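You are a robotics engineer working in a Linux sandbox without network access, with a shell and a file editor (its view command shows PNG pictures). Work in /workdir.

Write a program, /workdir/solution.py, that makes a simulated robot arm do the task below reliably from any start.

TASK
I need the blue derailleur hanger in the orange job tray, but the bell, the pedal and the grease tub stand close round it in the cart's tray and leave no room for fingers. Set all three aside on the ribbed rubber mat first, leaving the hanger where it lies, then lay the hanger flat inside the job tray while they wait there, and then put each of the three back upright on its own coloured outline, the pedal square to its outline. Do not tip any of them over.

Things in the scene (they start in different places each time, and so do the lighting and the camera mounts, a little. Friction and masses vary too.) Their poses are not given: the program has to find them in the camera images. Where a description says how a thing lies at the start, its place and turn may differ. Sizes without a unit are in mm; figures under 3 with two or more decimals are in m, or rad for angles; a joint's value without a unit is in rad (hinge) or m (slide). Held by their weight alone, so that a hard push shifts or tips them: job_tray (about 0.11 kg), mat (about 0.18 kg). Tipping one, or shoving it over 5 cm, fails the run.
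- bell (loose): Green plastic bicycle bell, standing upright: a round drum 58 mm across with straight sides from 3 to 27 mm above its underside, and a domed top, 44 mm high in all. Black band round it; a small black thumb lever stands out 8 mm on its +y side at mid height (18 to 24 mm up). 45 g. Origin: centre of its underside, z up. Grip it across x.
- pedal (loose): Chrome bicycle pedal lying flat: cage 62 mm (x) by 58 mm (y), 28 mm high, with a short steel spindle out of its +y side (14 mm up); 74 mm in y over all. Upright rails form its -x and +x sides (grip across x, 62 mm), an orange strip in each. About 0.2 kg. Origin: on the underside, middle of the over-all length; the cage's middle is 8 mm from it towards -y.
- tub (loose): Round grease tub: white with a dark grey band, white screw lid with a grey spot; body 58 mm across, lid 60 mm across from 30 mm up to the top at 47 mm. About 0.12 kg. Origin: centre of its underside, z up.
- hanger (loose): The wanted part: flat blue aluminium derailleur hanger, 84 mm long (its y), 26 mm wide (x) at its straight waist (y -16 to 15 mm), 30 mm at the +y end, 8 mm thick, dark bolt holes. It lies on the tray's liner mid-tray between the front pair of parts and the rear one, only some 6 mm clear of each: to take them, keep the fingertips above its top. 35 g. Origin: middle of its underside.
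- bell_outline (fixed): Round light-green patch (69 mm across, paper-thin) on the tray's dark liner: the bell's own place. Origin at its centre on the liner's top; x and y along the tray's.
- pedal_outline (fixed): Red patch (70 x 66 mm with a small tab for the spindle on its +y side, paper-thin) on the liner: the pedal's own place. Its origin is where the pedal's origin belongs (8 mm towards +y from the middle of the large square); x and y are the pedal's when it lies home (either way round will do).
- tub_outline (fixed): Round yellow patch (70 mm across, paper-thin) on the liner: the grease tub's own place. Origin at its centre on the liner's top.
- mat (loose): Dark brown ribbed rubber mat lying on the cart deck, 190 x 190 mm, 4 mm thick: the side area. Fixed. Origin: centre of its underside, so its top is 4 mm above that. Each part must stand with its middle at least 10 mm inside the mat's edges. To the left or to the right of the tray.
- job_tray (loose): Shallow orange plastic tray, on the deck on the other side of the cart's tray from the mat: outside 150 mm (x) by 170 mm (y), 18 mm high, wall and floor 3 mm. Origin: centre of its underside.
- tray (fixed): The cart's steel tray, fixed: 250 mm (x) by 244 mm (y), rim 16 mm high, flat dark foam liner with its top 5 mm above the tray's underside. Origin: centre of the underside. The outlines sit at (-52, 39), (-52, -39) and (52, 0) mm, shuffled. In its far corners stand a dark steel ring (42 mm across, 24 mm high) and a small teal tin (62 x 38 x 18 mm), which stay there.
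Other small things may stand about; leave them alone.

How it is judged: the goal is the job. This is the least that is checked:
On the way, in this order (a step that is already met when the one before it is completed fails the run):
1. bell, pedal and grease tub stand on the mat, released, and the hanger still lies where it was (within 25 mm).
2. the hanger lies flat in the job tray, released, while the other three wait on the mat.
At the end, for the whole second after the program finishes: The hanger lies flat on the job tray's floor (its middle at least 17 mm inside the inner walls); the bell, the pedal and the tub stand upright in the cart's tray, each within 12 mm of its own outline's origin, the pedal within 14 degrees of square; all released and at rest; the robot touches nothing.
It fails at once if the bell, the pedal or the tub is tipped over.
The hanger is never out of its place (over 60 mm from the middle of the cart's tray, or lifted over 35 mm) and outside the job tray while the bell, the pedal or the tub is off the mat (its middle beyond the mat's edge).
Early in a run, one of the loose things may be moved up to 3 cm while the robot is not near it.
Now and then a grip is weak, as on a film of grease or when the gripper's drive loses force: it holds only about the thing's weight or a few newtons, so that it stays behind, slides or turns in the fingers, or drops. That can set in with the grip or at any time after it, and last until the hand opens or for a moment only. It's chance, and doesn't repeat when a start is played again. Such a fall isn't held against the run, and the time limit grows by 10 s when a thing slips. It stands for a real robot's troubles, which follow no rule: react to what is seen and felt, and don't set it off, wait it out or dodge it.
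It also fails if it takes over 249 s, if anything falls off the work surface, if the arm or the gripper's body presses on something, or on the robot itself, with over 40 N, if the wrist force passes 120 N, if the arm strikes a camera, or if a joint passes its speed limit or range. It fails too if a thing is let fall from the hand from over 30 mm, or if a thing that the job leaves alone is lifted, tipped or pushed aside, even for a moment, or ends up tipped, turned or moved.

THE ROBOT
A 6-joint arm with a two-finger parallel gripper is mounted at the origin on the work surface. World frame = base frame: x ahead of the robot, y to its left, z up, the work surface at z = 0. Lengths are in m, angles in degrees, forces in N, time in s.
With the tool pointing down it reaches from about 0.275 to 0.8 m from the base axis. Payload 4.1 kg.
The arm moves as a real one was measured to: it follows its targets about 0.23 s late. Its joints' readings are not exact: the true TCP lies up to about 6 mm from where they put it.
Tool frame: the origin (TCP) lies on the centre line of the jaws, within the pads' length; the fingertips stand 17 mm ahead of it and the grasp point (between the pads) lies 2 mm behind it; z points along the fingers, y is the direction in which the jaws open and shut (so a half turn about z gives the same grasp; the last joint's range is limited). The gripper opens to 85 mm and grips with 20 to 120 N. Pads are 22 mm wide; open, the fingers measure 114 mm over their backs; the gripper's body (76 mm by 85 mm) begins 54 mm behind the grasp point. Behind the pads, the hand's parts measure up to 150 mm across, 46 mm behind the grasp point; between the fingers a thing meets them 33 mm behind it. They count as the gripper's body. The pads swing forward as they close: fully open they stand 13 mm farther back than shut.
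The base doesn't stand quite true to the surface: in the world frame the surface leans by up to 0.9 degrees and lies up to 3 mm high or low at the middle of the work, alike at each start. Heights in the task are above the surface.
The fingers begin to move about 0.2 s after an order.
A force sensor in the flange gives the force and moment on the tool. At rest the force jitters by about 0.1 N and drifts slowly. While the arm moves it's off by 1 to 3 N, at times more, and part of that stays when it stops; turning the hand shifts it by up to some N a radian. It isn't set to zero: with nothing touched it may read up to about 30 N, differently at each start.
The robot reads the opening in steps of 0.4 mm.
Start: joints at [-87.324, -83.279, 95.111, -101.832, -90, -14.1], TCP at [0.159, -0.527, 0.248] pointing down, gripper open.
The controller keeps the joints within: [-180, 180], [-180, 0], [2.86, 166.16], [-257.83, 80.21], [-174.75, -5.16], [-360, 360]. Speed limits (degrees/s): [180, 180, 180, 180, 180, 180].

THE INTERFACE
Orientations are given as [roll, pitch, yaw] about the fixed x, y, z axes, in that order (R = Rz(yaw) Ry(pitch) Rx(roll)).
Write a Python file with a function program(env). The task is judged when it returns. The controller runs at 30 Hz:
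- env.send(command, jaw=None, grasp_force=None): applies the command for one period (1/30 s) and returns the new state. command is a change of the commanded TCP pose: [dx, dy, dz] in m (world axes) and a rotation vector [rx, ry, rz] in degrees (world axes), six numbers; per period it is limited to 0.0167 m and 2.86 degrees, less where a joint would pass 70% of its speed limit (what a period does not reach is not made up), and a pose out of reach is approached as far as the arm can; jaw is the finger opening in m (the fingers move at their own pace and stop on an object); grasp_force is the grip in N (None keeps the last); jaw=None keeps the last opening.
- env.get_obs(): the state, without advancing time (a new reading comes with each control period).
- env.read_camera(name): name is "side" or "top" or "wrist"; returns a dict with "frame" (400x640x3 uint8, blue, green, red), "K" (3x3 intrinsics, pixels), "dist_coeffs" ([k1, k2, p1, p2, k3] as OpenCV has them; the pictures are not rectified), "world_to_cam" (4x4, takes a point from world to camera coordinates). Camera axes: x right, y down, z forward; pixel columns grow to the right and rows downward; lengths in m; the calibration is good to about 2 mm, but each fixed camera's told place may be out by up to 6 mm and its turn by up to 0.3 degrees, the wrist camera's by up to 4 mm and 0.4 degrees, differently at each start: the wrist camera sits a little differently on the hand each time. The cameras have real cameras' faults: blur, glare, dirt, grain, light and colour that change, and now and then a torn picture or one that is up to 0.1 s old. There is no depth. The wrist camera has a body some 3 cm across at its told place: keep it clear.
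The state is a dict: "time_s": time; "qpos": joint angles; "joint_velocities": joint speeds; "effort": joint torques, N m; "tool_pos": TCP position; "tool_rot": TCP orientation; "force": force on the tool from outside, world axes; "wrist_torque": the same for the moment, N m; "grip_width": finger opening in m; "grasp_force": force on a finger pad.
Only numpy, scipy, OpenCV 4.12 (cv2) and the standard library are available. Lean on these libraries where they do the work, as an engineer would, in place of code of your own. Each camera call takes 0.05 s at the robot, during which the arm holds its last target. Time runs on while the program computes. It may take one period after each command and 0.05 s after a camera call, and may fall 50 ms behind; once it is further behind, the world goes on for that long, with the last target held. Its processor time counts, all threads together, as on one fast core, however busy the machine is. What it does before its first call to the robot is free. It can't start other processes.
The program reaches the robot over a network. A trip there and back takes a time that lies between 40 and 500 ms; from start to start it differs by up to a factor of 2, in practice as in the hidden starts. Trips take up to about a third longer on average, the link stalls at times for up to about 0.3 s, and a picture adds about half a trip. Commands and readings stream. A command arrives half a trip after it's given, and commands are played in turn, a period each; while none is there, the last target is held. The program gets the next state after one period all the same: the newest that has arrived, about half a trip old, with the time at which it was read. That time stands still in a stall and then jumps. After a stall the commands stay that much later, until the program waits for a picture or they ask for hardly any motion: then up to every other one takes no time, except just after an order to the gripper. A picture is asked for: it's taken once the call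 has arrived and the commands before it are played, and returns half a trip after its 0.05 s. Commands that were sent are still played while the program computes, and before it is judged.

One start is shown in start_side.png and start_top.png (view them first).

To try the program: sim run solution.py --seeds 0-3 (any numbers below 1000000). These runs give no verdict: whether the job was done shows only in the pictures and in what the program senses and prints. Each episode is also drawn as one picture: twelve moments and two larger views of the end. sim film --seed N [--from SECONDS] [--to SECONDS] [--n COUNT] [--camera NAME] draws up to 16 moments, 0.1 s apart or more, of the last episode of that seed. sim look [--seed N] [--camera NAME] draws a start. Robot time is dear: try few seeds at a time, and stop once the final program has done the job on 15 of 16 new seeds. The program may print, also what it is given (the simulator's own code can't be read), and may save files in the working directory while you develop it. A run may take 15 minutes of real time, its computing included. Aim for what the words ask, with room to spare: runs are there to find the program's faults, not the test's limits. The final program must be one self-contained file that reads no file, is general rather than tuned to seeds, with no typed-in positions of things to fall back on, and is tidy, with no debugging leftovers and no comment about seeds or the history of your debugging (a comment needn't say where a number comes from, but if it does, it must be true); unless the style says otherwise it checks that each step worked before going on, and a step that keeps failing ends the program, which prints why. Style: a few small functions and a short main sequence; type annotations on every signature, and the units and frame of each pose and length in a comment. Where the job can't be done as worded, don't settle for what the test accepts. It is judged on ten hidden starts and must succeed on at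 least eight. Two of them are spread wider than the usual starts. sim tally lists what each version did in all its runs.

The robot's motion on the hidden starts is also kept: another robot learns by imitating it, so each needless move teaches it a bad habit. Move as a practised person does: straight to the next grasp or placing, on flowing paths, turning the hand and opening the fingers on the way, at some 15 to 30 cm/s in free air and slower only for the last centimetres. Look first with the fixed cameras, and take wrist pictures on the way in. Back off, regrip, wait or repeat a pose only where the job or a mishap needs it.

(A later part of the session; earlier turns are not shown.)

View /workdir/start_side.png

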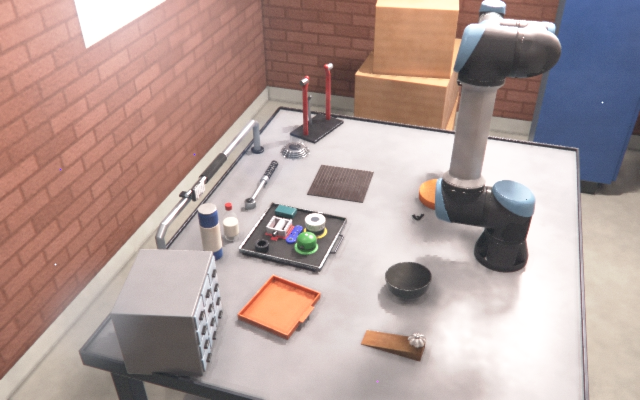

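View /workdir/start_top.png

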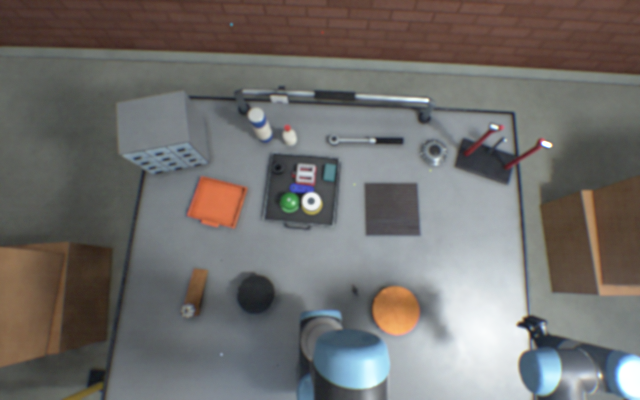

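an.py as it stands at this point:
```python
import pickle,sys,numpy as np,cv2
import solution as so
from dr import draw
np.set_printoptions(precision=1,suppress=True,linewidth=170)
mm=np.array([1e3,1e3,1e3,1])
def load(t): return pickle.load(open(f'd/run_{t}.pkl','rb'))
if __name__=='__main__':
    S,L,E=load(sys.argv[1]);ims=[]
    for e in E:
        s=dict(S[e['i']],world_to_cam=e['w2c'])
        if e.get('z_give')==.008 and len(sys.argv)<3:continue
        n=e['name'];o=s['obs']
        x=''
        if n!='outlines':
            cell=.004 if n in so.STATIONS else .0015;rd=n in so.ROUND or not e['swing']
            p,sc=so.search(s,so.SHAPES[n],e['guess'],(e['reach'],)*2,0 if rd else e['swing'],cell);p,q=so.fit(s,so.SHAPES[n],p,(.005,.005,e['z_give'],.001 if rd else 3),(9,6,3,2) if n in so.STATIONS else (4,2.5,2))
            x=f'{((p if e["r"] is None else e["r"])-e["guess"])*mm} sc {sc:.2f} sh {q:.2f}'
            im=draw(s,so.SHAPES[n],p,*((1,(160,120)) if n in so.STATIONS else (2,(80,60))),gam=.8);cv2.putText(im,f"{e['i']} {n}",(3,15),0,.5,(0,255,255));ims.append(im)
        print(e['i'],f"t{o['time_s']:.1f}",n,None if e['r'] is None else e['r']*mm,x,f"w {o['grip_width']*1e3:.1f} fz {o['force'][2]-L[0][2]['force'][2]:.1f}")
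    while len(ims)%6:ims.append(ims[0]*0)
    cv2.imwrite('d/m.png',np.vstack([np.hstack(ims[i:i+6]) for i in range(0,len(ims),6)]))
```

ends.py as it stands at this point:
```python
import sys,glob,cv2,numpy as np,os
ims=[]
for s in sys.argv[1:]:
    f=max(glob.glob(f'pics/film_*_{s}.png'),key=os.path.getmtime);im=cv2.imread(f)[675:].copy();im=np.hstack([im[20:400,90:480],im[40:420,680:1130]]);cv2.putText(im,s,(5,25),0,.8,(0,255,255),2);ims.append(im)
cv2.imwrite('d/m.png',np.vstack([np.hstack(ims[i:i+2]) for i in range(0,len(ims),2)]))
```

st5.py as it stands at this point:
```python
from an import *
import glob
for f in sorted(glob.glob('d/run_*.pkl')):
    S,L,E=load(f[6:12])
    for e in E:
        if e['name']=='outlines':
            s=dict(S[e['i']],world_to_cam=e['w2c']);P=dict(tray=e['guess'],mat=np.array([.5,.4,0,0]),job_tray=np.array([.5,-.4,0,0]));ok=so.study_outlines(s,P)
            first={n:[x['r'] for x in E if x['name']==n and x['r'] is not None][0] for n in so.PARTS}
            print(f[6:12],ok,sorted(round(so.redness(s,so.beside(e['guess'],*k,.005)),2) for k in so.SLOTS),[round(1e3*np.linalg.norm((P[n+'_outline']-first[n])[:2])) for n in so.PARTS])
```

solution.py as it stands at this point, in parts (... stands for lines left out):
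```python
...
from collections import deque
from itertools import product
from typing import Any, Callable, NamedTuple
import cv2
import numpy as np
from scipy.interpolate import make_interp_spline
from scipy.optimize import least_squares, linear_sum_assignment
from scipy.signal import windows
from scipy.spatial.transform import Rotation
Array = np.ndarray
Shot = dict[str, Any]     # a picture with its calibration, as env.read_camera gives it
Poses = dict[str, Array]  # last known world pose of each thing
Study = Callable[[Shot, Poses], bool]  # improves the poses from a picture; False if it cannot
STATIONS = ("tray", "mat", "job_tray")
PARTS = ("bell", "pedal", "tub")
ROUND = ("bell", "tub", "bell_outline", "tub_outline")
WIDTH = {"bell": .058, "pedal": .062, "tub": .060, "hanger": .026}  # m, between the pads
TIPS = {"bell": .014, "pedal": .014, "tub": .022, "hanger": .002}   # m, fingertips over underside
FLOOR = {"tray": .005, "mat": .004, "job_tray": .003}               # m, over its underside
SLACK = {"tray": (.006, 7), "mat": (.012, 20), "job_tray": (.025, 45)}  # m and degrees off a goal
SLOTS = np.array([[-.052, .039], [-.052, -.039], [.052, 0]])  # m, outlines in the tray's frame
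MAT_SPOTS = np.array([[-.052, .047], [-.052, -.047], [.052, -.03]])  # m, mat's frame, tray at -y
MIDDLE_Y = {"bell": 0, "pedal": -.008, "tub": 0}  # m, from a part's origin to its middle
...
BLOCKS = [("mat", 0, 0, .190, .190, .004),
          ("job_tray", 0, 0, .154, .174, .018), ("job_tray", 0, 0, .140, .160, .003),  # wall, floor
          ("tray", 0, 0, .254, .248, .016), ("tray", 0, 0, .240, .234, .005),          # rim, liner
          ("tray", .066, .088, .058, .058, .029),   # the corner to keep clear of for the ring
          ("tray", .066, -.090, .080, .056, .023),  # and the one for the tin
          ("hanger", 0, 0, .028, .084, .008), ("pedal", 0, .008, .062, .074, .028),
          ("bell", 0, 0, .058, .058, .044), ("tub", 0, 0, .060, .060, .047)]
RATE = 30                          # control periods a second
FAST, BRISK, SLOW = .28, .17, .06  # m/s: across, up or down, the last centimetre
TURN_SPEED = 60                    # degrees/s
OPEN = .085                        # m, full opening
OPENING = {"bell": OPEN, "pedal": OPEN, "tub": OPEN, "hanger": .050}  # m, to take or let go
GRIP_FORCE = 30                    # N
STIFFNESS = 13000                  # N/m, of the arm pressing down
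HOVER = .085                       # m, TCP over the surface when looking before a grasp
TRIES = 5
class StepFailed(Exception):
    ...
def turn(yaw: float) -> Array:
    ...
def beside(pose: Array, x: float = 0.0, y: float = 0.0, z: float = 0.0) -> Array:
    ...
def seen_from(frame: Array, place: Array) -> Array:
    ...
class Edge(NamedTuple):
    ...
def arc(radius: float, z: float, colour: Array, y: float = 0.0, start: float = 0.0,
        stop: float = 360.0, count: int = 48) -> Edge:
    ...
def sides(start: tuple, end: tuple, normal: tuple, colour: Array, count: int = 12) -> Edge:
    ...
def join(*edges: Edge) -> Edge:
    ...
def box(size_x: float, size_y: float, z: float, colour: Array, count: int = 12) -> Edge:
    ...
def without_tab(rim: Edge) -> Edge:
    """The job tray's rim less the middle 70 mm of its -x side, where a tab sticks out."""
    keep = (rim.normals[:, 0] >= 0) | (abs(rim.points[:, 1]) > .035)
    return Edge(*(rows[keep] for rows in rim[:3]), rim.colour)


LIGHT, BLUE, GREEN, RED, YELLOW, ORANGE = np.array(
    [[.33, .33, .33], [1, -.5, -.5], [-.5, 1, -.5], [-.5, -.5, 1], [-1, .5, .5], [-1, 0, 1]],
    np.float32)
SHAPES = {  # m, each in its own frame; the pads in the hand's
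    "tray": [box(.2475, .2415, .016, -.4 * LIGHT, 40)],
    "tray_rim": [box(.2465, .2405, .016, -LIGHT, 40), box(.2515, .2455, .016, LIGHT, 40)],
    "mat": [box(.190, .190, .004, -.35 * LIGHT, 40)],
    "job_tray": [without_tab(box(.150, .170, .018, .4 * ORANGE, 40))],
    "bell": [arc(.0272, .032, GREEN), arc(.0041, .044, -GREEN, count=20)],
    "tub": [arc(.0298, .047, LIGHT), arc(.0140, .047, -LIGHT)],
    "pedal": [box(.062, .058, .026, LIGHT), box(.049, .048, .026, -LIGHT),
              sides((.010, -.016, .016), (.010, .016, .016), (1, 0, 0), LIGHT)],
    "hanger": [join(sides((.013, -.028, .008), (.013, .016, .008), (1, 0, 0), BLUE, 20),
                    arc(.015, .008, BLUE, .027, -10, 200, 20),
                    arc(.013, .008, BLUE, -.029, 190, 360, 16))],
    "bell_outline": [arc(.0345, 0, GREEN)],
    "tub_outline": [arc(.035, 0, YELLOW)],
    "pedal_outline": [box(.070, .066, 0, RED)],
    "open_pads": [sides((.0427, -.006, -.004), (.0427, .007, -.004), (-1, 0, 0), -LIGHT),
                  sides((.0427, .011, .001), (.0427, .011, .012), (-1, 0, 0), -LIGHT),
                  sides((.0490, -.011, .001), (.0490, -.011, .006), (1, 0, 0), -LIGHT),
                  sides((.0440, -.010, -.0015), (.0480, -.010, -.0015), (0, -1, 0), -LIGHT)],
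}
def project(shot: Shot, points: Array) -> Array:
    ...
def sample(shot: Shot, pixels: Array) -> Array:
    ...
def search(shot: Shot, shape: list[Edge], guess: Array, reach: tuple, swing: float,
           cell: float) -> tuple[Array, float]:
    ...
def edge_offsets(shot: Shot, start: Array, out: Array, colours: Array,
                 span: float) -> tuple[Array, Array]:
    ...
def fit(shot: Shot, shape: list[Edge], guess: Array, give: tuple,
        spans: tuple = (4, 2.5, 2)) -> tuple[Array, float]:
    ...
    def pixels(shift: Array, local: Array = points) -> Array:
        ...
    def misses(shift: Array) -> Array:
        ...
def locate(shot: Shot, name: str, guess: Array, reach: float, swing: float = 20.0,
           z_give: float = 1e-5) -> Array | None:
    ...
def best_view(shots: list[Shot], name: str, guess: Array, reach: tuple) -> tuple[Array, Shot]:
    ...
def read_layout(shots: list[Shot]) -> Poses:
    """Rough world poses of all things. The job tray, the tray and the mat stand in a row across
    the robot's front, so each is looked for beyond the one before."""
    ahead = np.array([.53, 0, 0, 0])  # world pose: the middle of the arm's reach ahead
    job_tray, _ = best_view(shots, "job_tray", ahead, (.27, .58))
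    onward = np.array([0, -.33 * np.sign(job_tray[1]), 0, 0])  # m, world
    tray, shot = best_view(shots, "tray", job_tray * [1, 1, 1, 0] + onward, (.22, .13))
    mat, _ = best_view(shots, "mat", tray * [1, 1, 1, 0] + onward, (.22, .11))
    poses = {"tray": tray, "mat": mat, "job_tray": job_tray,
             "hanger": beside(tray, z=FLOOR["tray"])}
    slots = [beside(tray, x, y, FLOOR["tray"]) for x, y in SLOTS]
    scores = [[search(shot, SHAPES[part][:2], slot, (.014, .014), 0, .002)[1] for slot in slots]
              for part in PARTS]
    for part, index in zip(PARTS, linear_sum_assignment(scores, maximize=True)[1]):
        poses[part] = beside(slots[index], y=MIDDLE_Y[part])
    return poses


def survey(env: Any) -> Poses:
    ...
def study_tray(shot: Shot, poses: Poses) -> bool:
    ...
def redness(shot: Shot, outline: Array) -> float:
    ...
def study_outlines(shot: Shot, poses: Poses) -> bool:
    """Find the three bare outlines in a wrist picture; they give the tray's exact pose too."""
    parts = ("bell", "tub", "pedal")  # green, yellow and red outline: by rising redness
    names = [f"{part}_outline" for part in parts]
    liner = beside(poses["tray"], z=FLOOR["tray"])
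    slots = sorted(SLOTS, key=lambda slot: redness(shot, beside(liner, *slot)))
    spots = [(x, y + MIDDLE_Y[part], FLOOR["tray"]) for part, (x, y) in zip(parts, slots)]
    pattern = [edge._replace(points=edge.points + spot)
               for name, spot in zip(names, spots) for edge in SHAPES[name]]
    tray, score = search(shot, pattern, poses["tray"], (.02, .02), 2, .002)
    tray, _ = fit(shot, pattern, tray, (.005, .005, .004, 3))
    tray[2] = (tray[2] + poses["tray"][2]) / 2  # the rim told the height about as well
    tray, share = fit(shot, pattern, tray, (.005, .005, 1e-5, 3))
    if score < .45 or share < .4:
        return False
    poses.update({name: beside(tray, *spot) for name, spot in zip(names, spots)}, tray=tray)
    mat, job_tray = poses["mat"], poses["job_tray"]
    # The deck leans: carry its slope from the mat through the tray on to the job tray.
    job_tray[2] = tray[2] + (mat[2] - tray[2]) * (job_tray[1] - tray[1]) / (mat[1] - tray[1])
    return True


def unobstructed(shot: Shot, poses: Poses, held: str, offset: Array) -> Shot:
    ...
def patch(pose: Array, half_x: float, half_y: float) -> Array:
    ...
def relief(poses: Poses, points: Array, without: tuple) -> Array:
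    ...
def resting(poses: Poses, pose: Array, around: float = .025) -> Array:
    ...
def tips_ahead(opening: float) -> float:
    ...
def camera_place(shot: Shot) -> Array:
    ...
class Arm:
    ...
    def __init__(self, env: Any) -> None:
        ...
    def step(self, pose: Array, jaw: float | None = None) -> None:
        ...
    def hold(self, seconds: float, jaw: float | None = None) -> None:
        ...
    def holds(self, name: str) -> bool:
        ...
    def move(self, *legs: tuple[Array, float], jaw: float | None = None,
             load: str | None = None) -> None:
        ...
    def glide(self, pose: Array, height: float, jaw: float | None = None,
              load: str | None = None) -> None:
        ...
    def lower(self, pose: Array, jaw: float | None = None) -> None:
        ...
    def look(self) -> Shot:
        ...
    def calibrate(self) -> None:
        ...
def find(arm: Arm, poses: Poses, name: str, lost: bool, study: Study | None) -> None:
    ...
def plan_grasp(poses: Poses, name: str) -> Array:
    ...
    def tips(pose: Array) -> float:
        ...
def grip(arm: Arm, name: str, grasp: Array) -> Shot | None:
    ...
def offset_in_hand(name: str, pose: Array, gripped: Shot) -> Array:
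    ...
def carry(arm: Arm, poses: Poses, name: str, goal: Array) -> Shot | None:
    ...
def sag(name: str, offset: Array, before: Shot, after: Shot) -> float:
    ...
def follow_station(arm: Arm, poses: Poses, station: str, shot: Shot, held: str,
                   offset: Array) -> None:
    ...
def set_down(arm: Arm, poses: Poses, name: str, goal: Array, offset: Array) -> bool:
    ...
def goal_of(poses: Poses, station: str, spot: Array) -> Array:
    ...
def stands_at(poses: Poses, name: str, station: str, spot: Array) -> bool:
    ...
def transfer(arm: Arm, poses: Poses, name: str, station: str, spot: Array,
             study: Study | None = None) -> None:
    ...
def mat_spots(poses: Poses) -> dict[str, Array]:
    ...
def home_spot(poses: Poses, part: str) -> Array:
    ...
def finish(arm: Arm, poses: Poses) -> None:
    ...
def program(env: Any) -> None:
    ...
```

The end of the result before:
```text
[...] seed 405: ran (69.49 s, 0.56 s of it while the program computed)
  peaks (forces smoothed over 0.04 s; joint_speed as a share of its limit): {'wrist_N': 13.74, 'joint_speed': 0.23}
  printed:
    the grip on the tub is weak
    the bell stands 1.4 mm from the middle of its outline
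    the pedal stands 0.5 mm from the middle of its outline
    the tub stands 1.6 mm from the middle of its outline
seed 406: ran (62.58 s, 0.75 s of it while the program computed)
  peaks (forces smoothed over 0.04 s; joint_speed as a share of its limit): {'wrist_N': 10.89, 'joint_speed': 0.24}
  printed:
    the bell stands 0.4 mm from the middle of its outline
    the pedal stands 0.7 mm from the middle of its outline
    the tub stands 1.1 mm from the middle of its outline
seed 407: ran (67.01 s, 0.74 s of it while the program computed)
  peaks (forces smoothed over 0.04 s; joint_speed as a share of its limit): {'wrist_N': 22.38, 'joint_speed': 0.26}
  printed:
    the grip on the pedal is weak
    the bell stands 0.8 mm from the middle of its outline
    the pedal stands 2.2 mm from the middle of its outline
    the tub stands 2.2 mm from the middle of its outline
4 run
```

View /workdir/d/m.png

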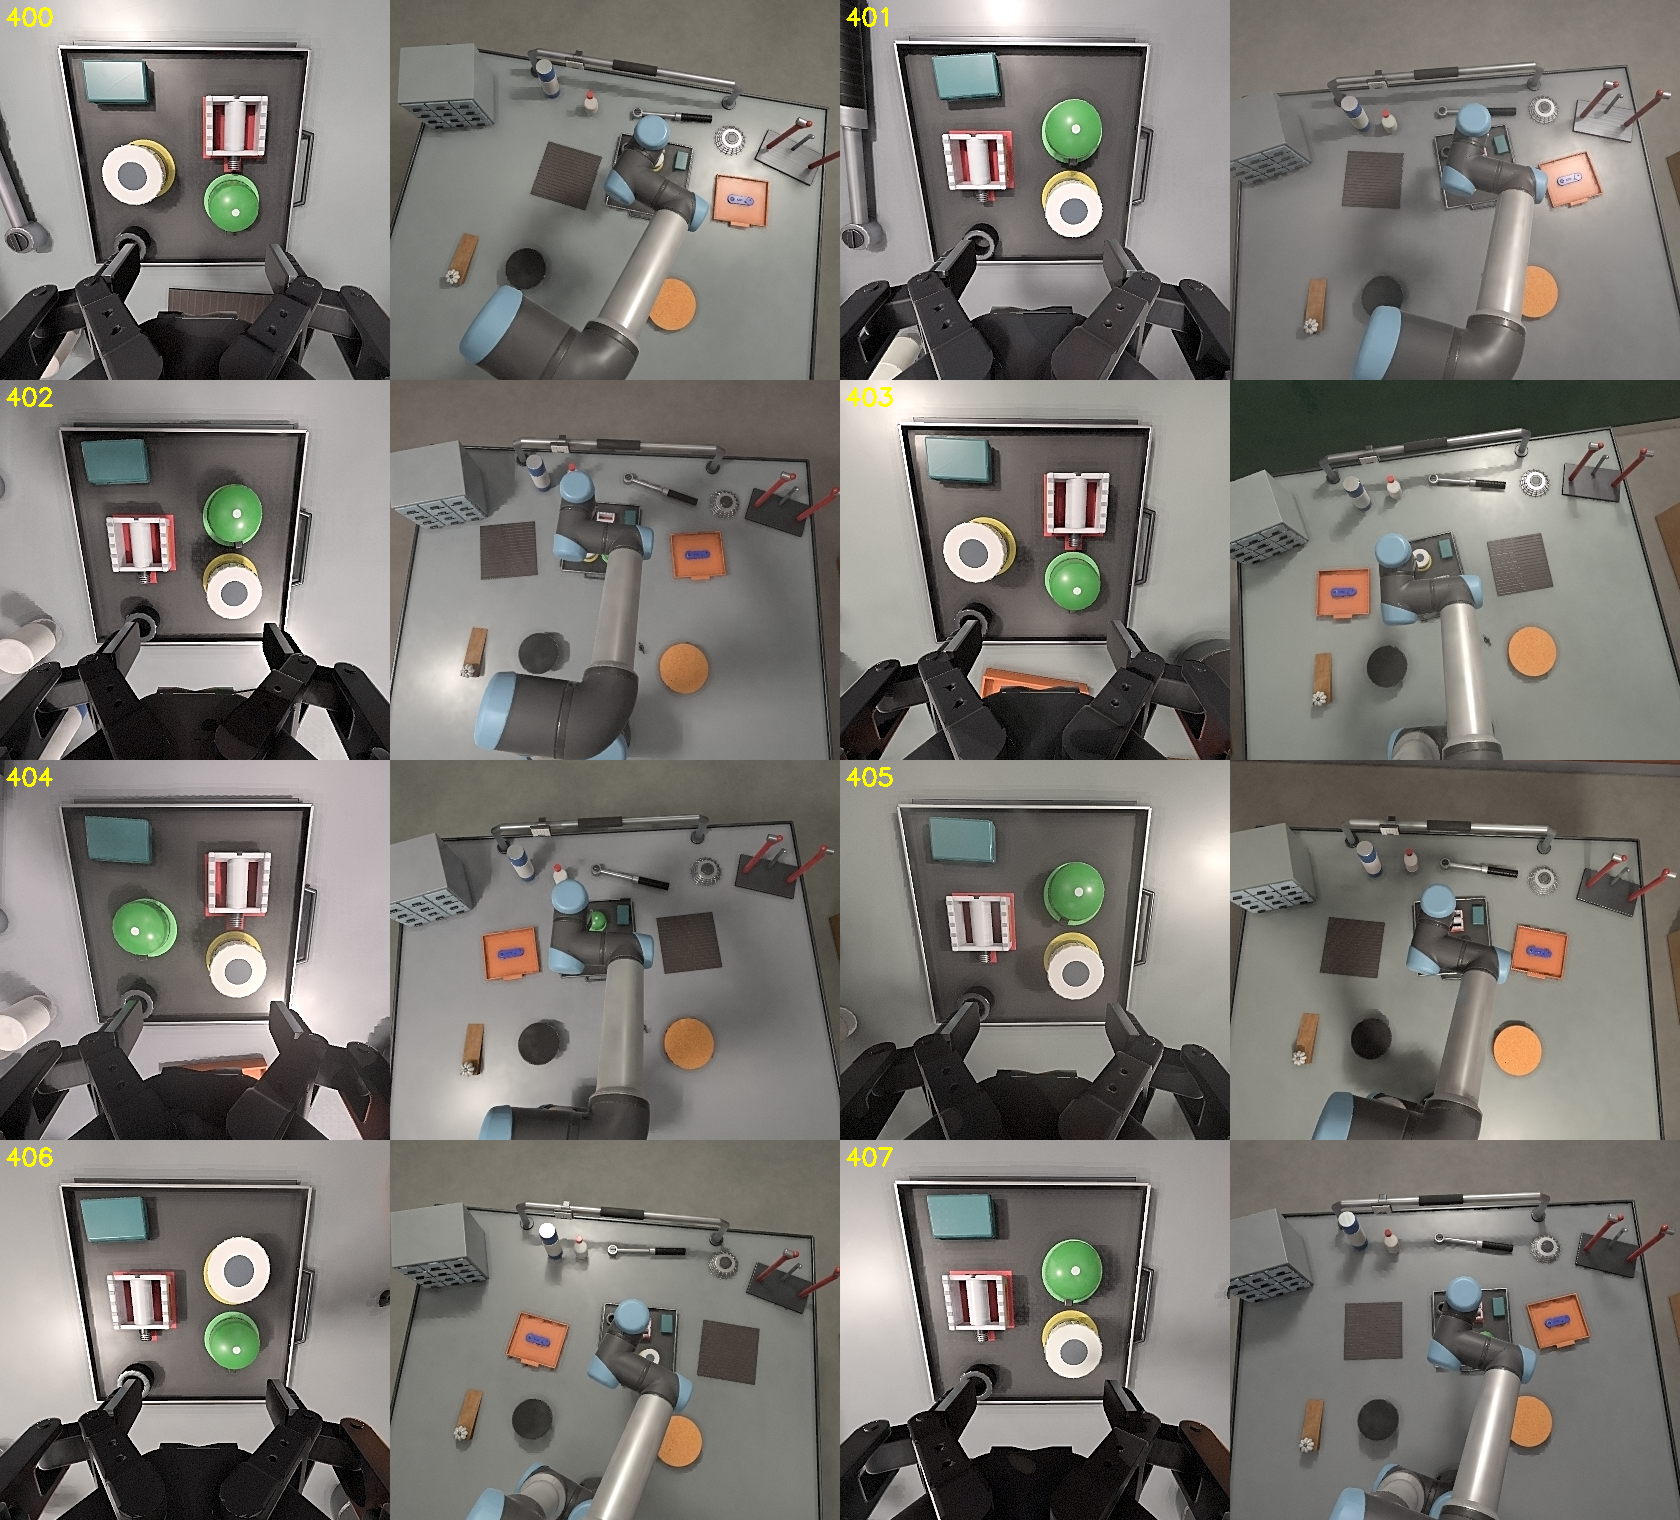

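```bash
cd /workdir; cat > st6.py <<'E'
from an import *
import glob
ims=[]
for f in sorted(glob.glob('d/run_*.pkl')):
    S,L,E=load(f[6:12])
    for e in E:
        if e['name']=='outlines':
            s=dict(S[e['i']],world_to_cam=e['w2c']);o=f[6:12]
            for gain in (1,1.25,1.5):
                t=dict(s,frame=np.clip(s['frame']*gain,0,255));C=[]
                for k in so.SLOTS:
                    p=so.beside(e['guess'],*k,.005);P=so.patch(so.beside(p,y=-.012),.012,.012);C.append(so.sample(t,so.project(t,np.c_[P,np.full(len(P),p[2])])[None]).mean((0,1)))
                C=np.array(C)
                if gain==1:order=np.argsort(C[:,2]/C[:,1])
                C=C[order];o+=' | %5.2f %5.2f %5.2f'%tuple((C[:,2]-C[:,1])/(C[:,2]+C[:,1]))+' vs %5.2f %5.2f %5.2f'%tuple(C@so.RED/(C@so.LIGHT))
            print(o);ims.append(s['frame'][120:300,220:420])
cv2.imwrite('d/m.png',np.vstack([np.hstack(ims[:5]),np.hstack(ims[5:10])]))
E
python3 st6.py
```

View /workdir/d/m.png

```text
232313 | -0.05  0.00  0.30 vs -0.04  0.24  0.64 |  0.00  0.00  0.20 vs  0.00  0.14  0.40 |  0.00  0.00  0.11 vs  0.00  0.05  0.21
296973 | -0.22  0.04  0.38 vs -0.21  0.35  0.90 | -0.20  0.04  0.38 vs -0.19  0.35  0.90 | -0.11  0.00  0.31 vs -0.09  0.26  0.73
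461331 | -0.22  0.01  0.38 vs -0.30  0.13  0.80 | -0.16  0.00  0.35 vs -0.24  0.05  0.71 | -0.07  0.00  0.27 vs -0.13  0.00  0.50
473962 | -0.20  0.04  0.42 vs -0.22  0.40  0.96 | -0.15  0.00  0.39 vs -0.16  0.30  0.86 | -0.06  0.00  0.31 vs -0.06  0.23  0.65
496056 | -0.15  0.08  0.39 vs -0.17  0.44  0.88 | -0.13  0.06  0.39 vs -0.14  0.39  0.88 | -0.05  0.04  0.32 vs -0.06  0.31  0.70
604382 | -0.12  0.00  0.29 vs -0.04  0.17  0.74 | -0.01  0.00  0.19 vs  0.09  0.07  0.50 |  0.00  0.00  0.10 vs  0.02  0.00  0.30
624385 | -0.18  0.03  0.37 vs -0.18  0.30  0.90 | -0.18  0.03  0.37 vs -0.18  0.30  0.90 | -0.18  0.01  0.37 vs -0.18  0.25  0.89
629331 | -0.22  0.01  0.37 vs -0.25  0.31  0.87 | -0.15  0.00  0.33 vs -0.16  0.25  0.77 | -0.05  0.00  0.25 vs -0.07  0.18  0.56
858070 | -0.23  0.03  0.37 vs -0.26  0.34  0.83 | -0.23  0.03  0.37 vs -0.26  0.34  0.83 | -0.16  0.00  0.37 vs -0.18  0.25  0.82
922577 | -0.23  0.01  0.38 vs -0.25  0.36  0.92 | -0.18  0.00  0.37 vs -0.19  0.30  0.89 | -0.09  0.00  0.29 vs -0.09  0.23  0.68
```

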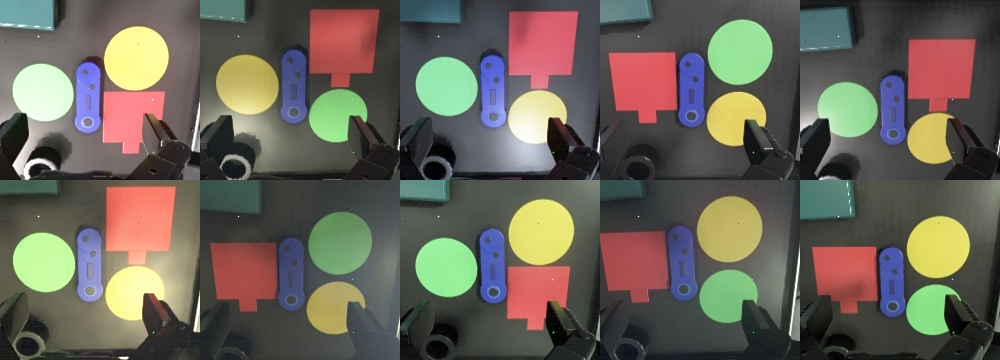

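```bash
cd /workdir; python3 - <<'E'
s=open('solution.py').read()
def rep(a,b):
    global s
    assert s.count(a)==1,(s.count(a),a); s=s.replace(a,b)
rep('''        poses[part] = beside(slots[index], y=MIDDLE_Y[part])
''','''        poses[part] = poses[f"{part}_outline"] = beside(slots[index], y=MIDDLE_Y[part])
''')
rep('''    slots = sorted(SLOTS, key=lambda slot: redness(shot, beside(liner, *slot)))
''','''    slots = SLOTS[[np.linalg.norm(SLOTS - seen_from(liner, poses[name])[:2], axis=1).argmin()
                   for name in names]]
    # Glare can wash green and yellow out alike; then where the parts stood tips the scale.
    slots = slots[np.argsort([redness(shot, beside(liner, *slot)) + .02 * rank
                              for rank, slot in enumerate(slots)])]
''')
rep("arc(.0345, 0, GREEN)","arc(.0345, 0, GREEN + .3 * LIGHT)");rep("arc(.035, 0, YELLOW)","arc(.035, 0, YELLOW + .3 * LIGHT)")
open('solution.py','w').write(s)
E
cat > st5.py <<'E'
from an import *
import glob
for f in sorted(glob.glob('d/run_*.pkl')):
    S,L,E=load(f[6:12])
    for e in E:
        if e['name']=='outlines':
            first={n:[x['r'] for x in E if x['name']==n and x['r'] is not None][0] for n in so.PARTS};o=f[6:12]
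            for gain,swap in((1,0),(1,1),(1.3,0),(1.6,0),(.4,0)):
                s=dict(S[e['i']],world_to_cam=e['w2c']);s['frame']=np.clip(s['frame']*gain,0,255);P=dict(tray=e['guess'],mat=np.array([.5,.4,0,0]),job_tray=np.array([.5,-.4,0,0]))
                P.update({n+'_outline':first[m] for n,m in zip(so.PARTS,so.PARTS[::-1] if swap else so.PARTS)});ok=so.study_outlines(s,P)
                o+=f" | {ok} {[round(1e3*np.linalg.norm((P[n+'_outline']-first[n])[:2])) for n in so.PARTS]} {1e3*P['tray'][2]:.1f}"
            print(o)
E
python3 st5.py; awk 'length>100{print FILENAME": "FNR}' solution.py
```

```text
232313 | True [2, 1, 2] 3.5 | True [2, 1, 2] 3.5 | True [2, 1, 2] 5.0 | False [0, 0, 0] 2.9 | True [2, 0, 2] 3.5
296973 | True [1, 2, 2] 3.8 | True [1, 2, 2] 3.8 | True [1, 2, 2] 4.0 | True [1, 2, 2] 4.5 | True [1, 2, 2] 3.8
461331 | True [3, 3, 2] 0.6 | True [3, 3, 2] 0.6 | True [3, 3, 2] 1.3 | True [4, 3, 3] 2.0 | True [3, 3, 2] 0.7
473962 | True [1, 2, 2] 1.8 | True [1, 2, 2] 1.8 | True [1, 2, 2] 2.4 | True [2, 3, 2] 3.1 | True [1, 2, 2] 1.8
496056 | True [2, 1, 1] 3.2 | True [2, 1, 1] 3.2 | True [2, 1, 1] 3.2 | True [3, 1, 2] 4.3 | True [2, 1, 1] 3.2
604382 | True [1, 2, 2] 3.4 | True [1, 2, 2] 3.4 | True [2, 2, 2] 4.9 | False [0, 0, 0] 3.1 | True [1, 2, 2] 3.4
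624385 | True [3, 2, 0] 4.2 | True [3, 2, 0] 4.2 | True [3, 2, 0] 4.2 | True [3, 2, 0] 4.5 | True [3, 2, 0] 4.2
629331 | True [1, 0, 4] 1.9 | True [1, 0, 4] 1.9 | True [2, 1, 4] 2.8 | True [3, 1, 5] 3.7 | True [1, 0, 4] 1.9
858070 | True [2, 1, 1] 3.7 | True [2, 1, 1] 3.7 | True [2, 1, 1] 3.7 | True [2, 1, 1] 4.6 | True [2, 1, 1] 3.7
922577 | True [1, 1, 2] 1.7 | True [1, 1, 2] 1.7 | True [0, 0, 2] 2.3 | True [0, 1, 2] 3.0 | True [1, 1, 2] 1.7
```

```bash
cd /workdir; md5sum solution.py; sim run solution.py --seeds 500-503 | grep -v drawn; sim run solution.py --seeds 504-507 | grep -v drawn; python3 ends.py 500 501 502 503 504 505 506 507
```

View /workdir/d/m.png

```text
8413066b81af22d96f5f6d464e8c9d09  solution.py
seed 500: ran (60.78 s, 0.54 s of it while the program computed)
  peaks (forces smoothed over 0.04 s; joint_speed as a share of its limit): {'wrist_N': 22.44, 'joint_speed': 0.26}
  printed:
    the bell stands 1.7 mm from the middle of its outline
    the pedal stands 1.2 mm from the middle of its outline
    the tub stands 0.8 mm from the middle of its outline
seed 501: ran (67.68 s, 0.56 s of it while the program computed)
  peaks (forces smoothed over 0.04 s; joint_speed as a share of its limit): {'wrist_N': 12.1, 'joint_speed': 0.24}
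  printed:
    the pedal slid 4 mm in the fingers
    the bell stands 1.5 mm from the middle of its outline
    the pedal stands 1.0 mm from the middle of its outline
    the tub stands 0.2 mm from the middle of its outline
seed 502: ran (70.9 s, 0.71 s of it while the program computed)
  peaks (forces smoothed over 0.04 s; joint_speed as a share of its limit): {'wrist_N': 20.15, 'joint_speed': 0.26}
  printed:
    the grip on the hanger is weak
    the bell slipped out
    the bell stands 2.4 mm from the middle of its outline
    the pedal stands 0.9 mm from the middle of its outline
    the tub stands 0.9 mm from the middle of its outline
seed 503: ran (61.94 s, 0.58 s of it while the program computed)
  peaks (forces smoothed over 0.04 s; joint_speed as a share of its limit): {'wrist_N': 18.48, 'joint_speed': 0.24}
  printed:
    the bell stands 0.9 mm from the middle of its outline
    the pedal stands 0.8 mm from the middle of its outline
    the tub stands 1.1 mm from the middle of its outline
4 run
seed 504: ran (61.25 s, 0.7 s of it while the program computed)
  peaks (forces smoothed over 0.04 s; joint_speed as a share of its limit): {'wrist_N': 22.14, 'joint_speed': 0.24}
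  printed:
    the bell stands 0.7 mm from the middle of its outline
    the pedal stands 0.7 mm from the middle of its outline
    the tub stands 0.2 mm from the middle of its outline
seed 505: ran (69.79 s, 0.72 s of it while the program computed)
  peaks (forces smoothed over 0.04 s; joint_speed as a share of its limit): {'wrist_N': 8.54, 'joint_speed': 0.24}
  printed:
    the bell slipped out
    the grip on the hanger is weak
    the bell stands 1.6 mm from the middle of its outline
    the pedal stands 0.4 mm from the middle of its outline
    the tub stands 1.5 mm from the middle of its outline
seed 506: ran (67.03 s, 0.7 s of it while the program computed)
  peaks (forces smoothed over 0.04 s; joint_speed as a share of its limit): {'wrist_N': 10.93, 'joint_speed': 0.25}
  printed:
    the bell stands 2.7 mm from the middle of its outline
    the pedal stands 0.8 mm from the middle of its outline
    the tub stands 0.7 mm from the middle of its outline
seed 507: ran (64.0 s, 0.72 s of it while the program computed)
  peaks (forces smoothed over 0.04 s; joint_speed as a share of its limit): {'wrist_N': 10.81, 'joint_speed': 0.25}
  printed:
    the bell stands 1.5 mm from the middle of its outline
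    the pedal stands 1.2 mm from the middle of its outline
    the tub stands 0.7 mm from the middle of its outline
4 run
```

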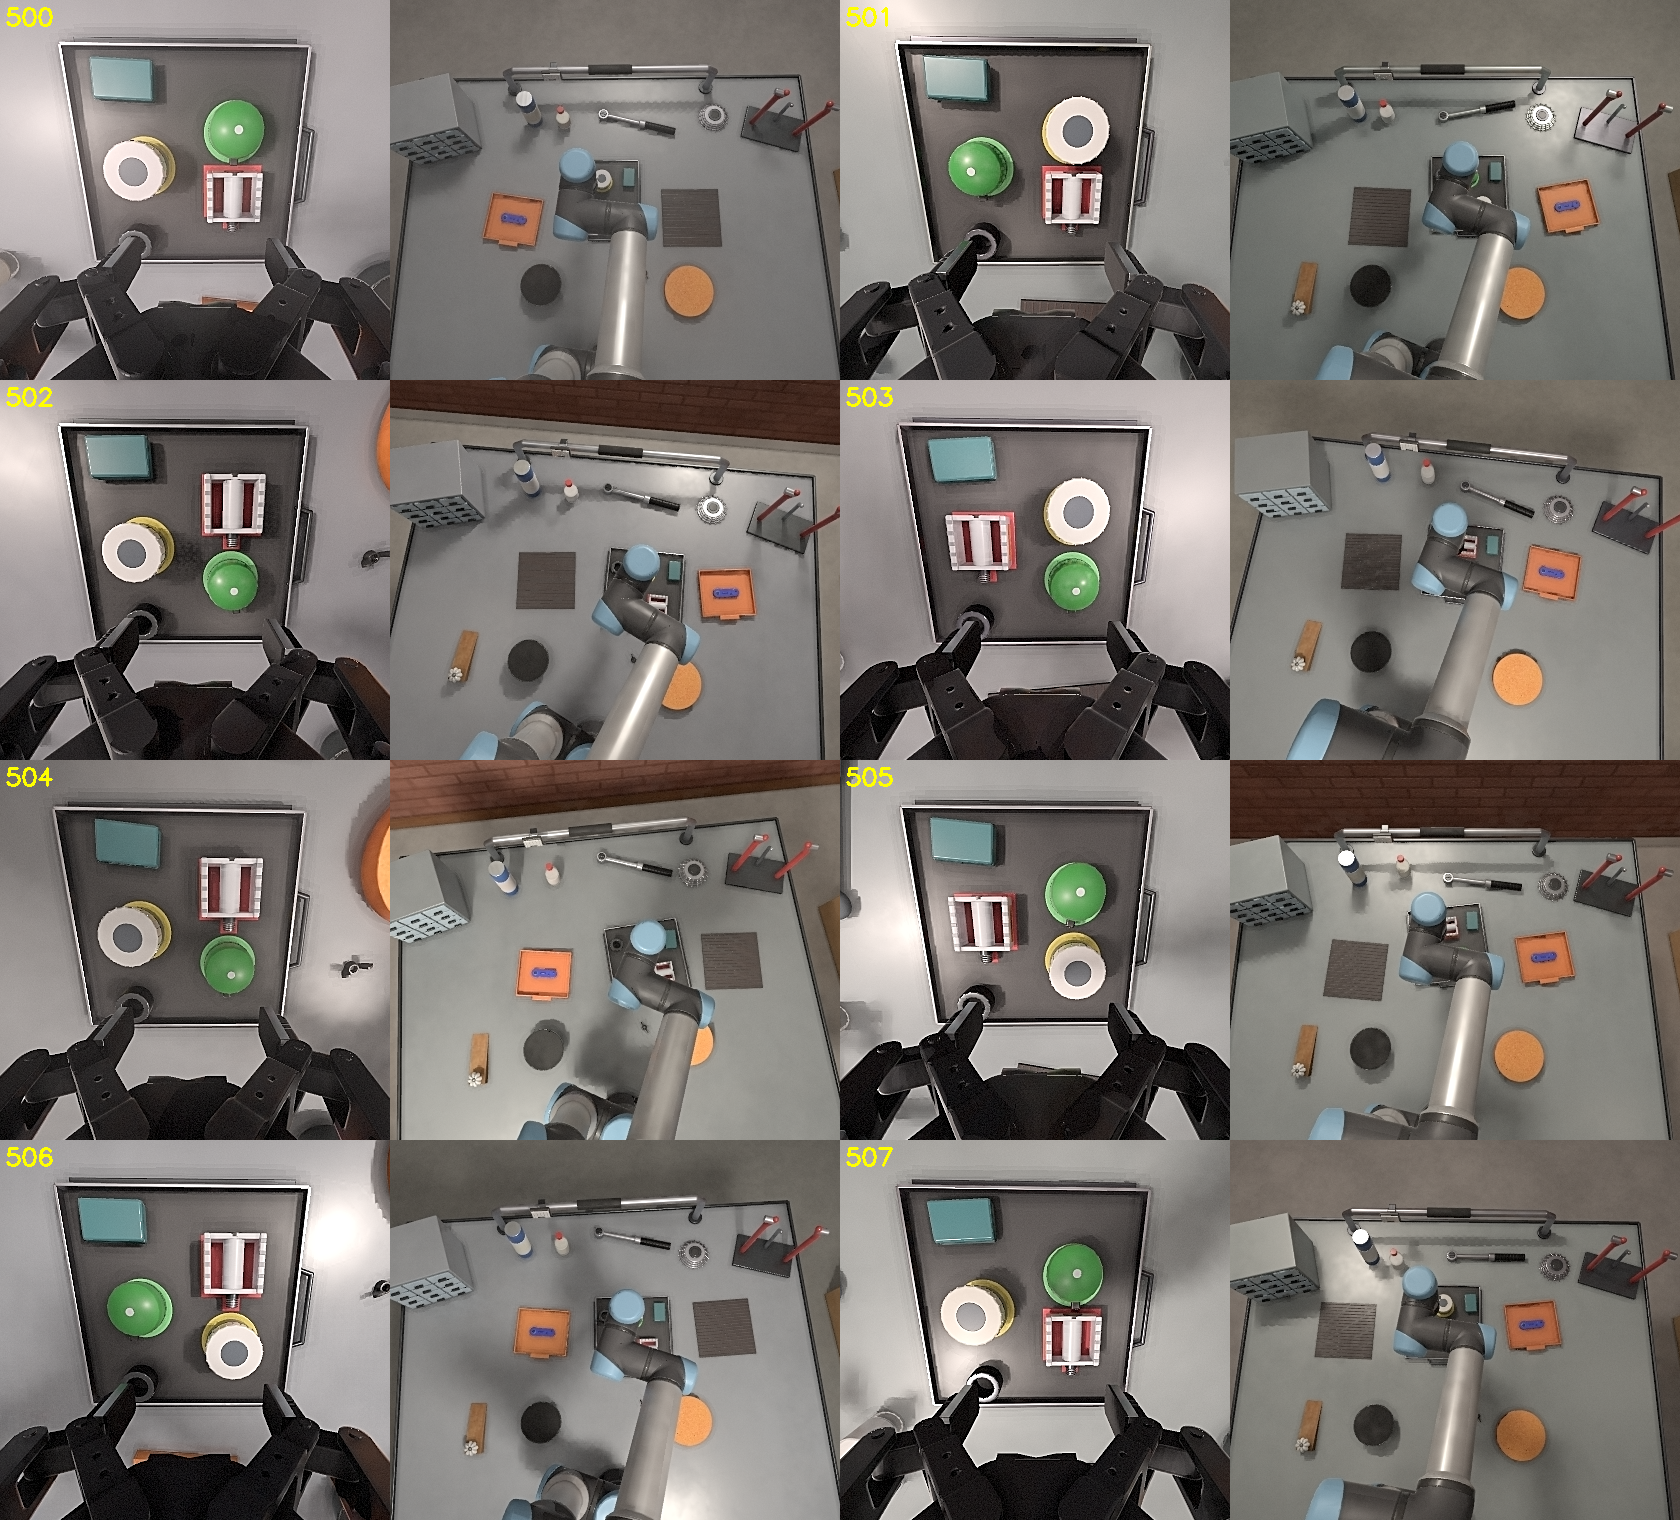

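```bash
cd /workdir; sim run solution.py --seeds 508-511 | grep -v drawn; sim run solution.py --seeds 512-515 | grep -v drawn; python3 ends.py 508 509 510 511 512 513 514 515
```

View /workdir/d/m.png

```text
seed 508: ran (64.61 s, 0.71 s of it while the program computed)
  peaks (forces smoothed over 0.04 s; joint_speed as a share of its limit): {'wrist_N': 9.76, 'joint_speed': 0.25}
  printed:
    the bell slipped out
    the bell stands 1.2 mm from the middle of its outline
    the pedal stands 1.8 mm from the middle of its outline
    the tub stands 1.2 mm from the middle of its outline
seed 509: ran (68.63 s, 0.51 s of it while the program computed)
  peaks (forces smoothed over 0.04 s; joint_speed as a share of its limit): {'wrist_N': 9.75, 'joint_speed': 0.25}
  printed:
    the bell stands 1.5 mm from the middle of its outline
    the pedal stands 1.5 mm from the middle of its outline
    the tub stands 0.4 mm from the middle of its outline
seed 510: ran (62.52 s, 0.5 s of it while the program computed)
  peaks (forces smoothed over 0.04 s; joint_speed as a share of its limit): {'wrist_N': 17.03, 'joint_speed': 0.29}
  printed:
    the bell stands 2.2 mm from the middle of its outline
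    the pedal stands 0.7 mm from the middle of its outline
    the tub stands 0.6 mm from the middle of its outline
seed 511: ran (61.8 s, 0.58 s of it while the program computed)
  peaks (forces smoothed over 0.04 s; joint_speed as a share of its limit): {'wrist_N': 8.11, 'joint_speed': 0.21}
  printed:
    the bell stands 1.7 mm from the middle of its outline
    the pedal stands 0.6 mm from the middle of its outline
    the tub stands 1.2 mm from the middle of its outline
4 run
seed 512: ran (62.39 s, 0.64 s of it while the program computed)
  peaks (forces smoothed over 0.04 s; joint_speed as a share of its limit): {'wrist_N': 15.59, 'joint_speed': 0.29}
  printed:
    the bell stands 1.0 mm from the middle of its outline
    the pedal stands 0.7 mm from the middle of its outline
    the tub stands 0.6 mm from the middle of its outline
seed 513: ran (64.23 s, 0.7 s of it while the program computed)
  peaks (forces smoothed over 0.04 s; joint_speed as a share of its limit): {'wrist_N': 10.3, 'joint_speed': 0.25}
  printed:
    the bell stands 1.8 mm from the middle of its outline
    the pedal stands 1.7 mm from the middle of its outline
    the tub stands 1.5 mm from the middle of its outline
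seed 514: ran (65.13 s, 0.8 s of it while the program computed)
  peaks (forces smoothed over 0.04 s; joint_speed as a share of its limit): {'wrist_N': 21.4, 'joint_speed': 0.24}
  printed:
    the bell stands 2.1 mm from the middle of its outline
    the pedal stands 2.8 mm from the middle of its outline
    the tub stands 1.9 mm from the middle of its outline
seed 515: ran (63.13 s, 0.83 s of it while the program computed)
  peaks (forces smoothed over 0.04 s; joint_speed as a share of its limit): {'wrist_N': 63.96, 'joint_speed': 0.22}
  printed:
    the bell stands 1.8 mm from the middle of its outline
    the pedal stands 1.4 mm from the middle of its outline
    the tub stands 0.9 mm from the middle of its outline
4 run
```

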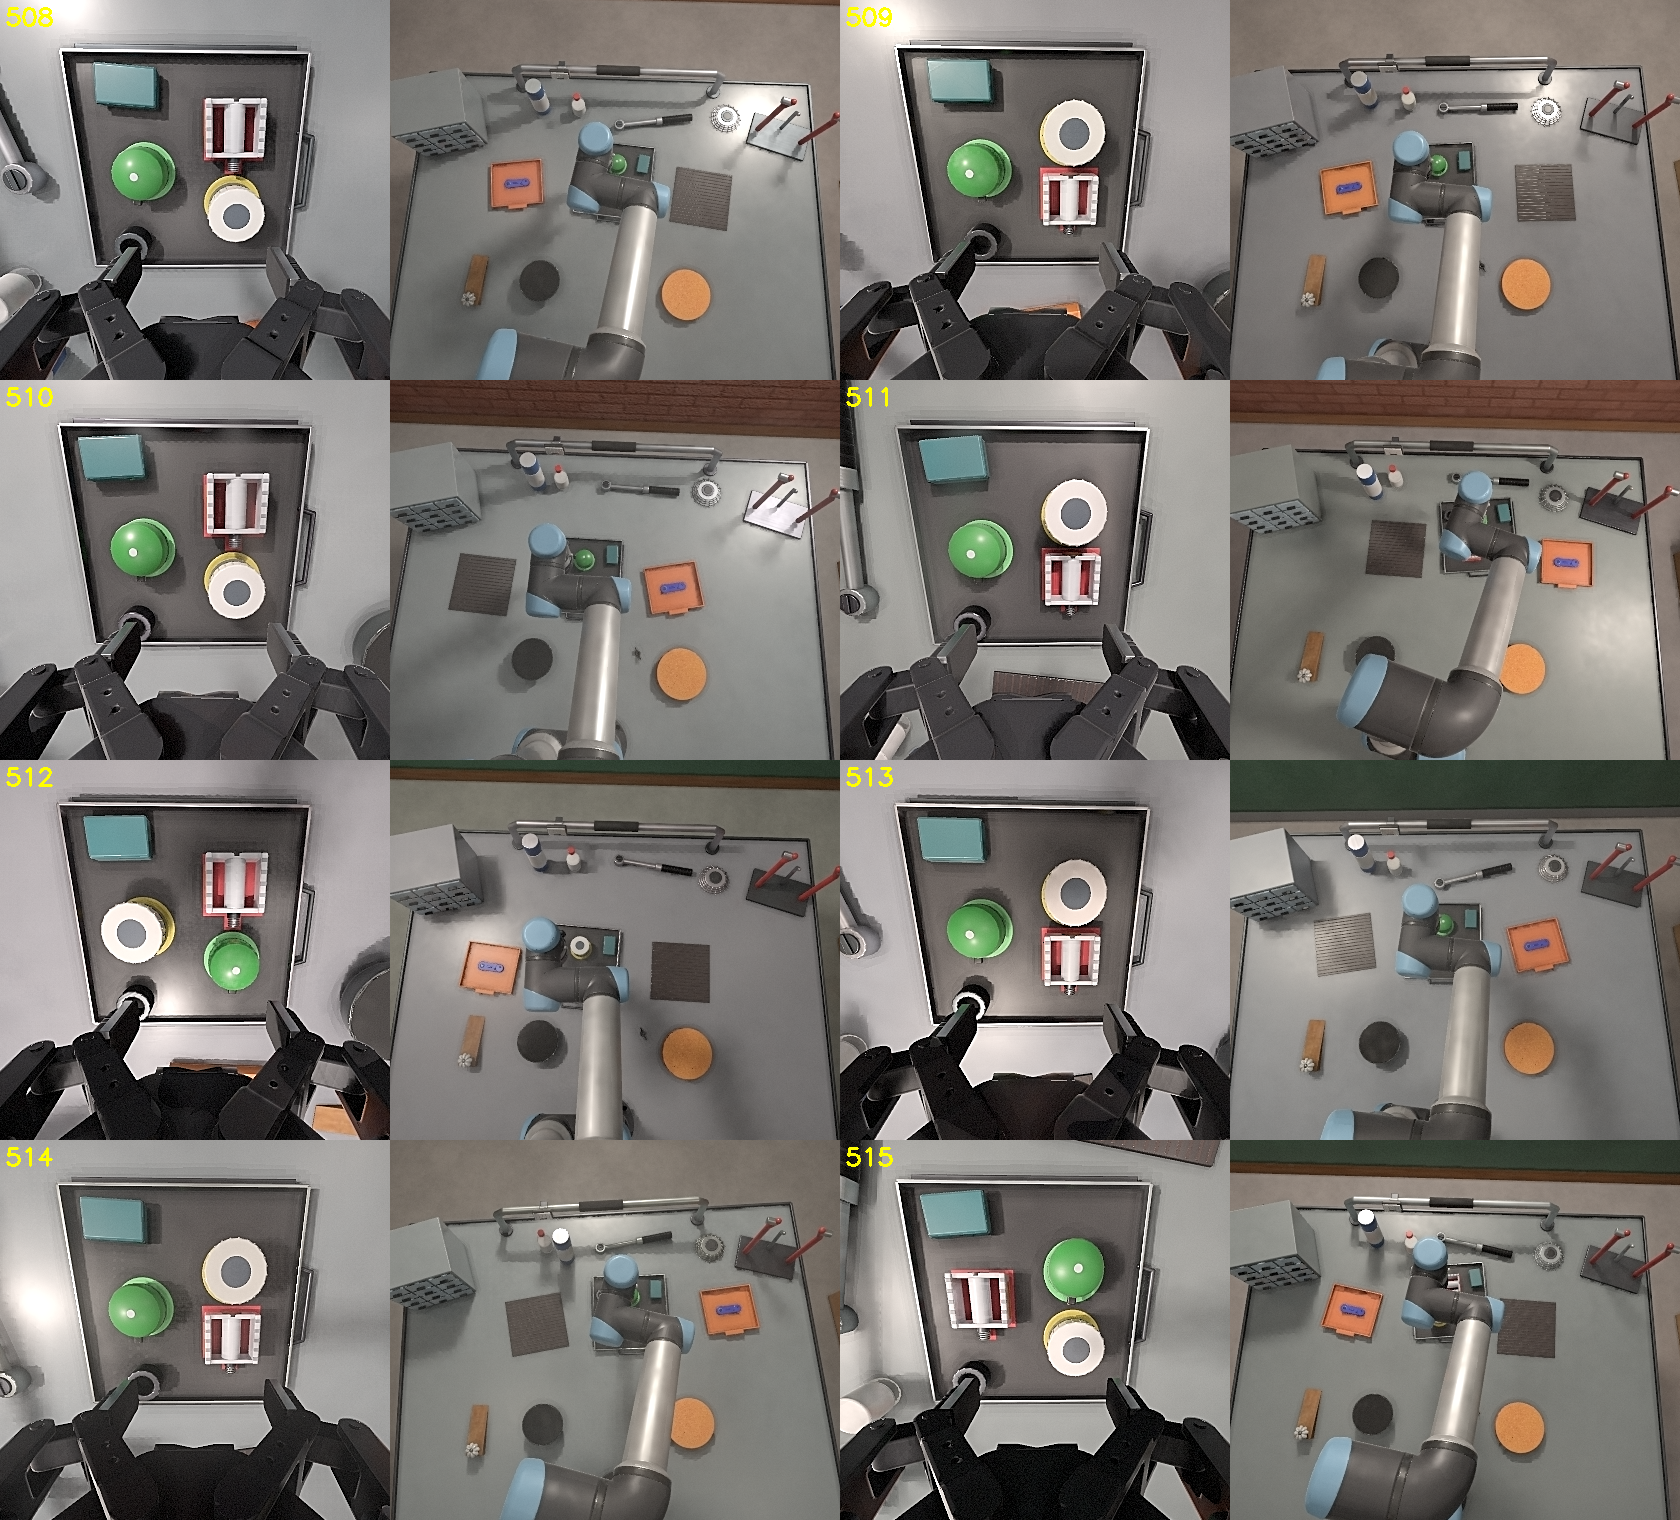

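```bash
cd /workdir; sim film --seed 515 --from 0 --to 30 --n 16 --camera wrist; sim tally | tail -30; md5sum solution.py
```

```bash
cd /workdir; cp $(ls -t pics/part_*_515.png | head -1) d/m.png
```

View /workdir/d/m.png

```text
picture: /workdir/pics/part_4_515.png
versions 1-1: 1 runs
version 2, probe2.py: 1 runs, on seeds 0; peak wrist force 60 N, highest fall 0 mm, largest shift of a thing to be left alone 0 mm
version 3, dev.py: 1 runs, on seeds 1; peak wrist force 21 N, highest fall 1 mm, largest shift of a thing to be left alone 0 mm
version 4, dev.py: 4 runs, on seeds 3-4,8,11; peak wrist force 41 N, highest fall 2 mm, largest shift of a thing to be left alone 0 mm
version 5, dev.py: 3 runs, on seeds 20-22; peak wrist force 33 N, highest fall 24 mm, largest shift of a thing to be left alone 1 mm
version 6, dev.py: 3 runs, on seeds 116,125,145; peak wrist force 72 N, highest fall 20 mm, largest shift of a thing to be left alone 4 mm
version 7, solution.py: 4 runs, on seeds 200-203; peak wrist force 21 N, highest fall 0 mm, largest shift of a thing to be left alone 0 mm
version 8, solution.py: 8 runs, on seeds 204-211; peak wrist force 17 N, highest fall 6 mm, largest shift of a thing to be left alone 0 mm
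version 9, solution.py: 8 runs, on seeds 206,300-306; peak wrist force 30 N, highest fall 2 mm, largest shift of a thing to be left alone 0 mm
version 10, p3.py: 1 runs, on seeds 303; peak wrist force 0 N, highest fall 0 mm, largest shift of a thing to be left alone 0 mm
version 11, dev.py: 2 runs, on seeds 303-304; peak wrist force 31 N, highest fall 1 mm, largest shift of a thing to be left alone 0 mm
version 12, solution.py: 8 runs, on seeds 400-407; peak wrist force 22 N, highest fall 1 mm, largest shift of a thing to be left alone 0 mm
version 13, solution.py as it stands: 16 runs, on seeds 500-515; peak wrist force 64 N, highest fall 1 mm, largest shift of a thing to be left alone 0 mm
8413066b81af22d96f5f6d464e8c9d09  solution.py
```

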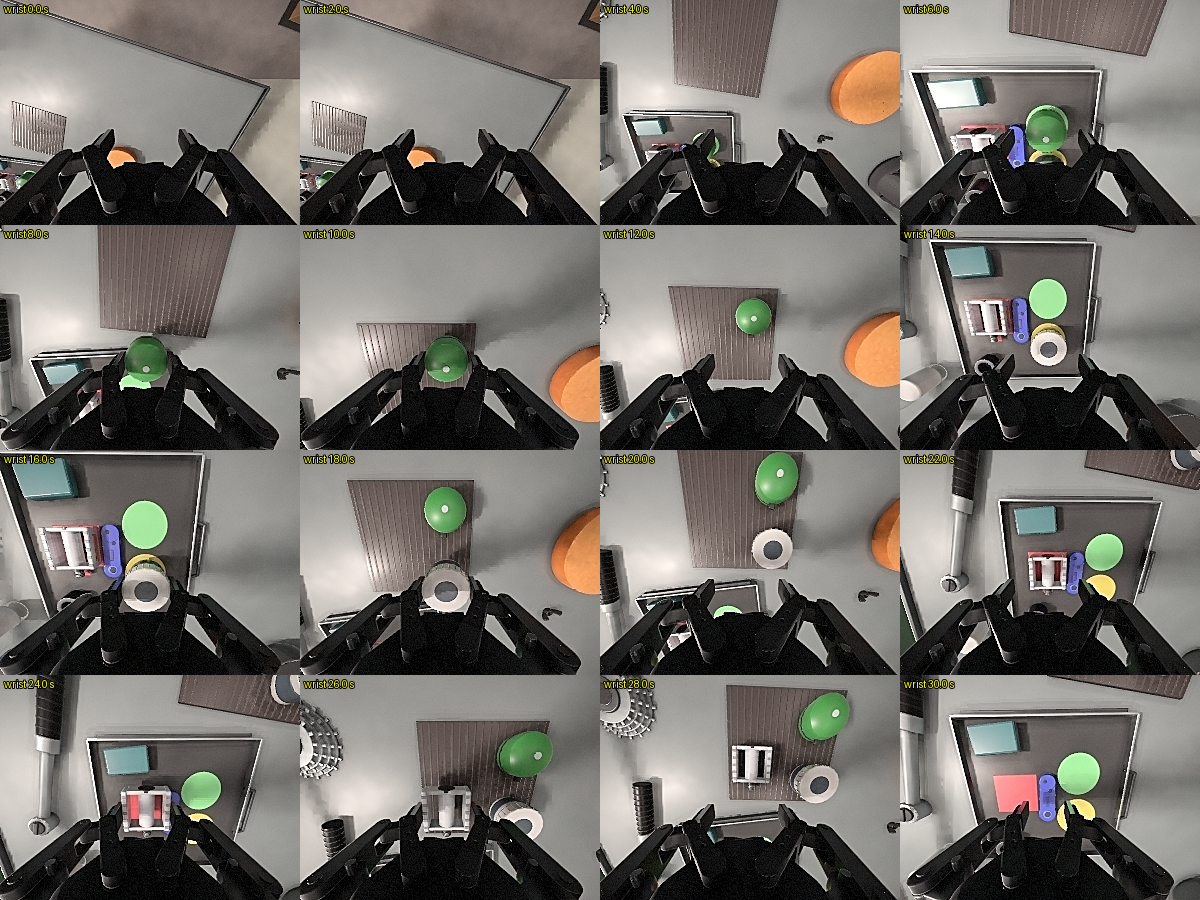

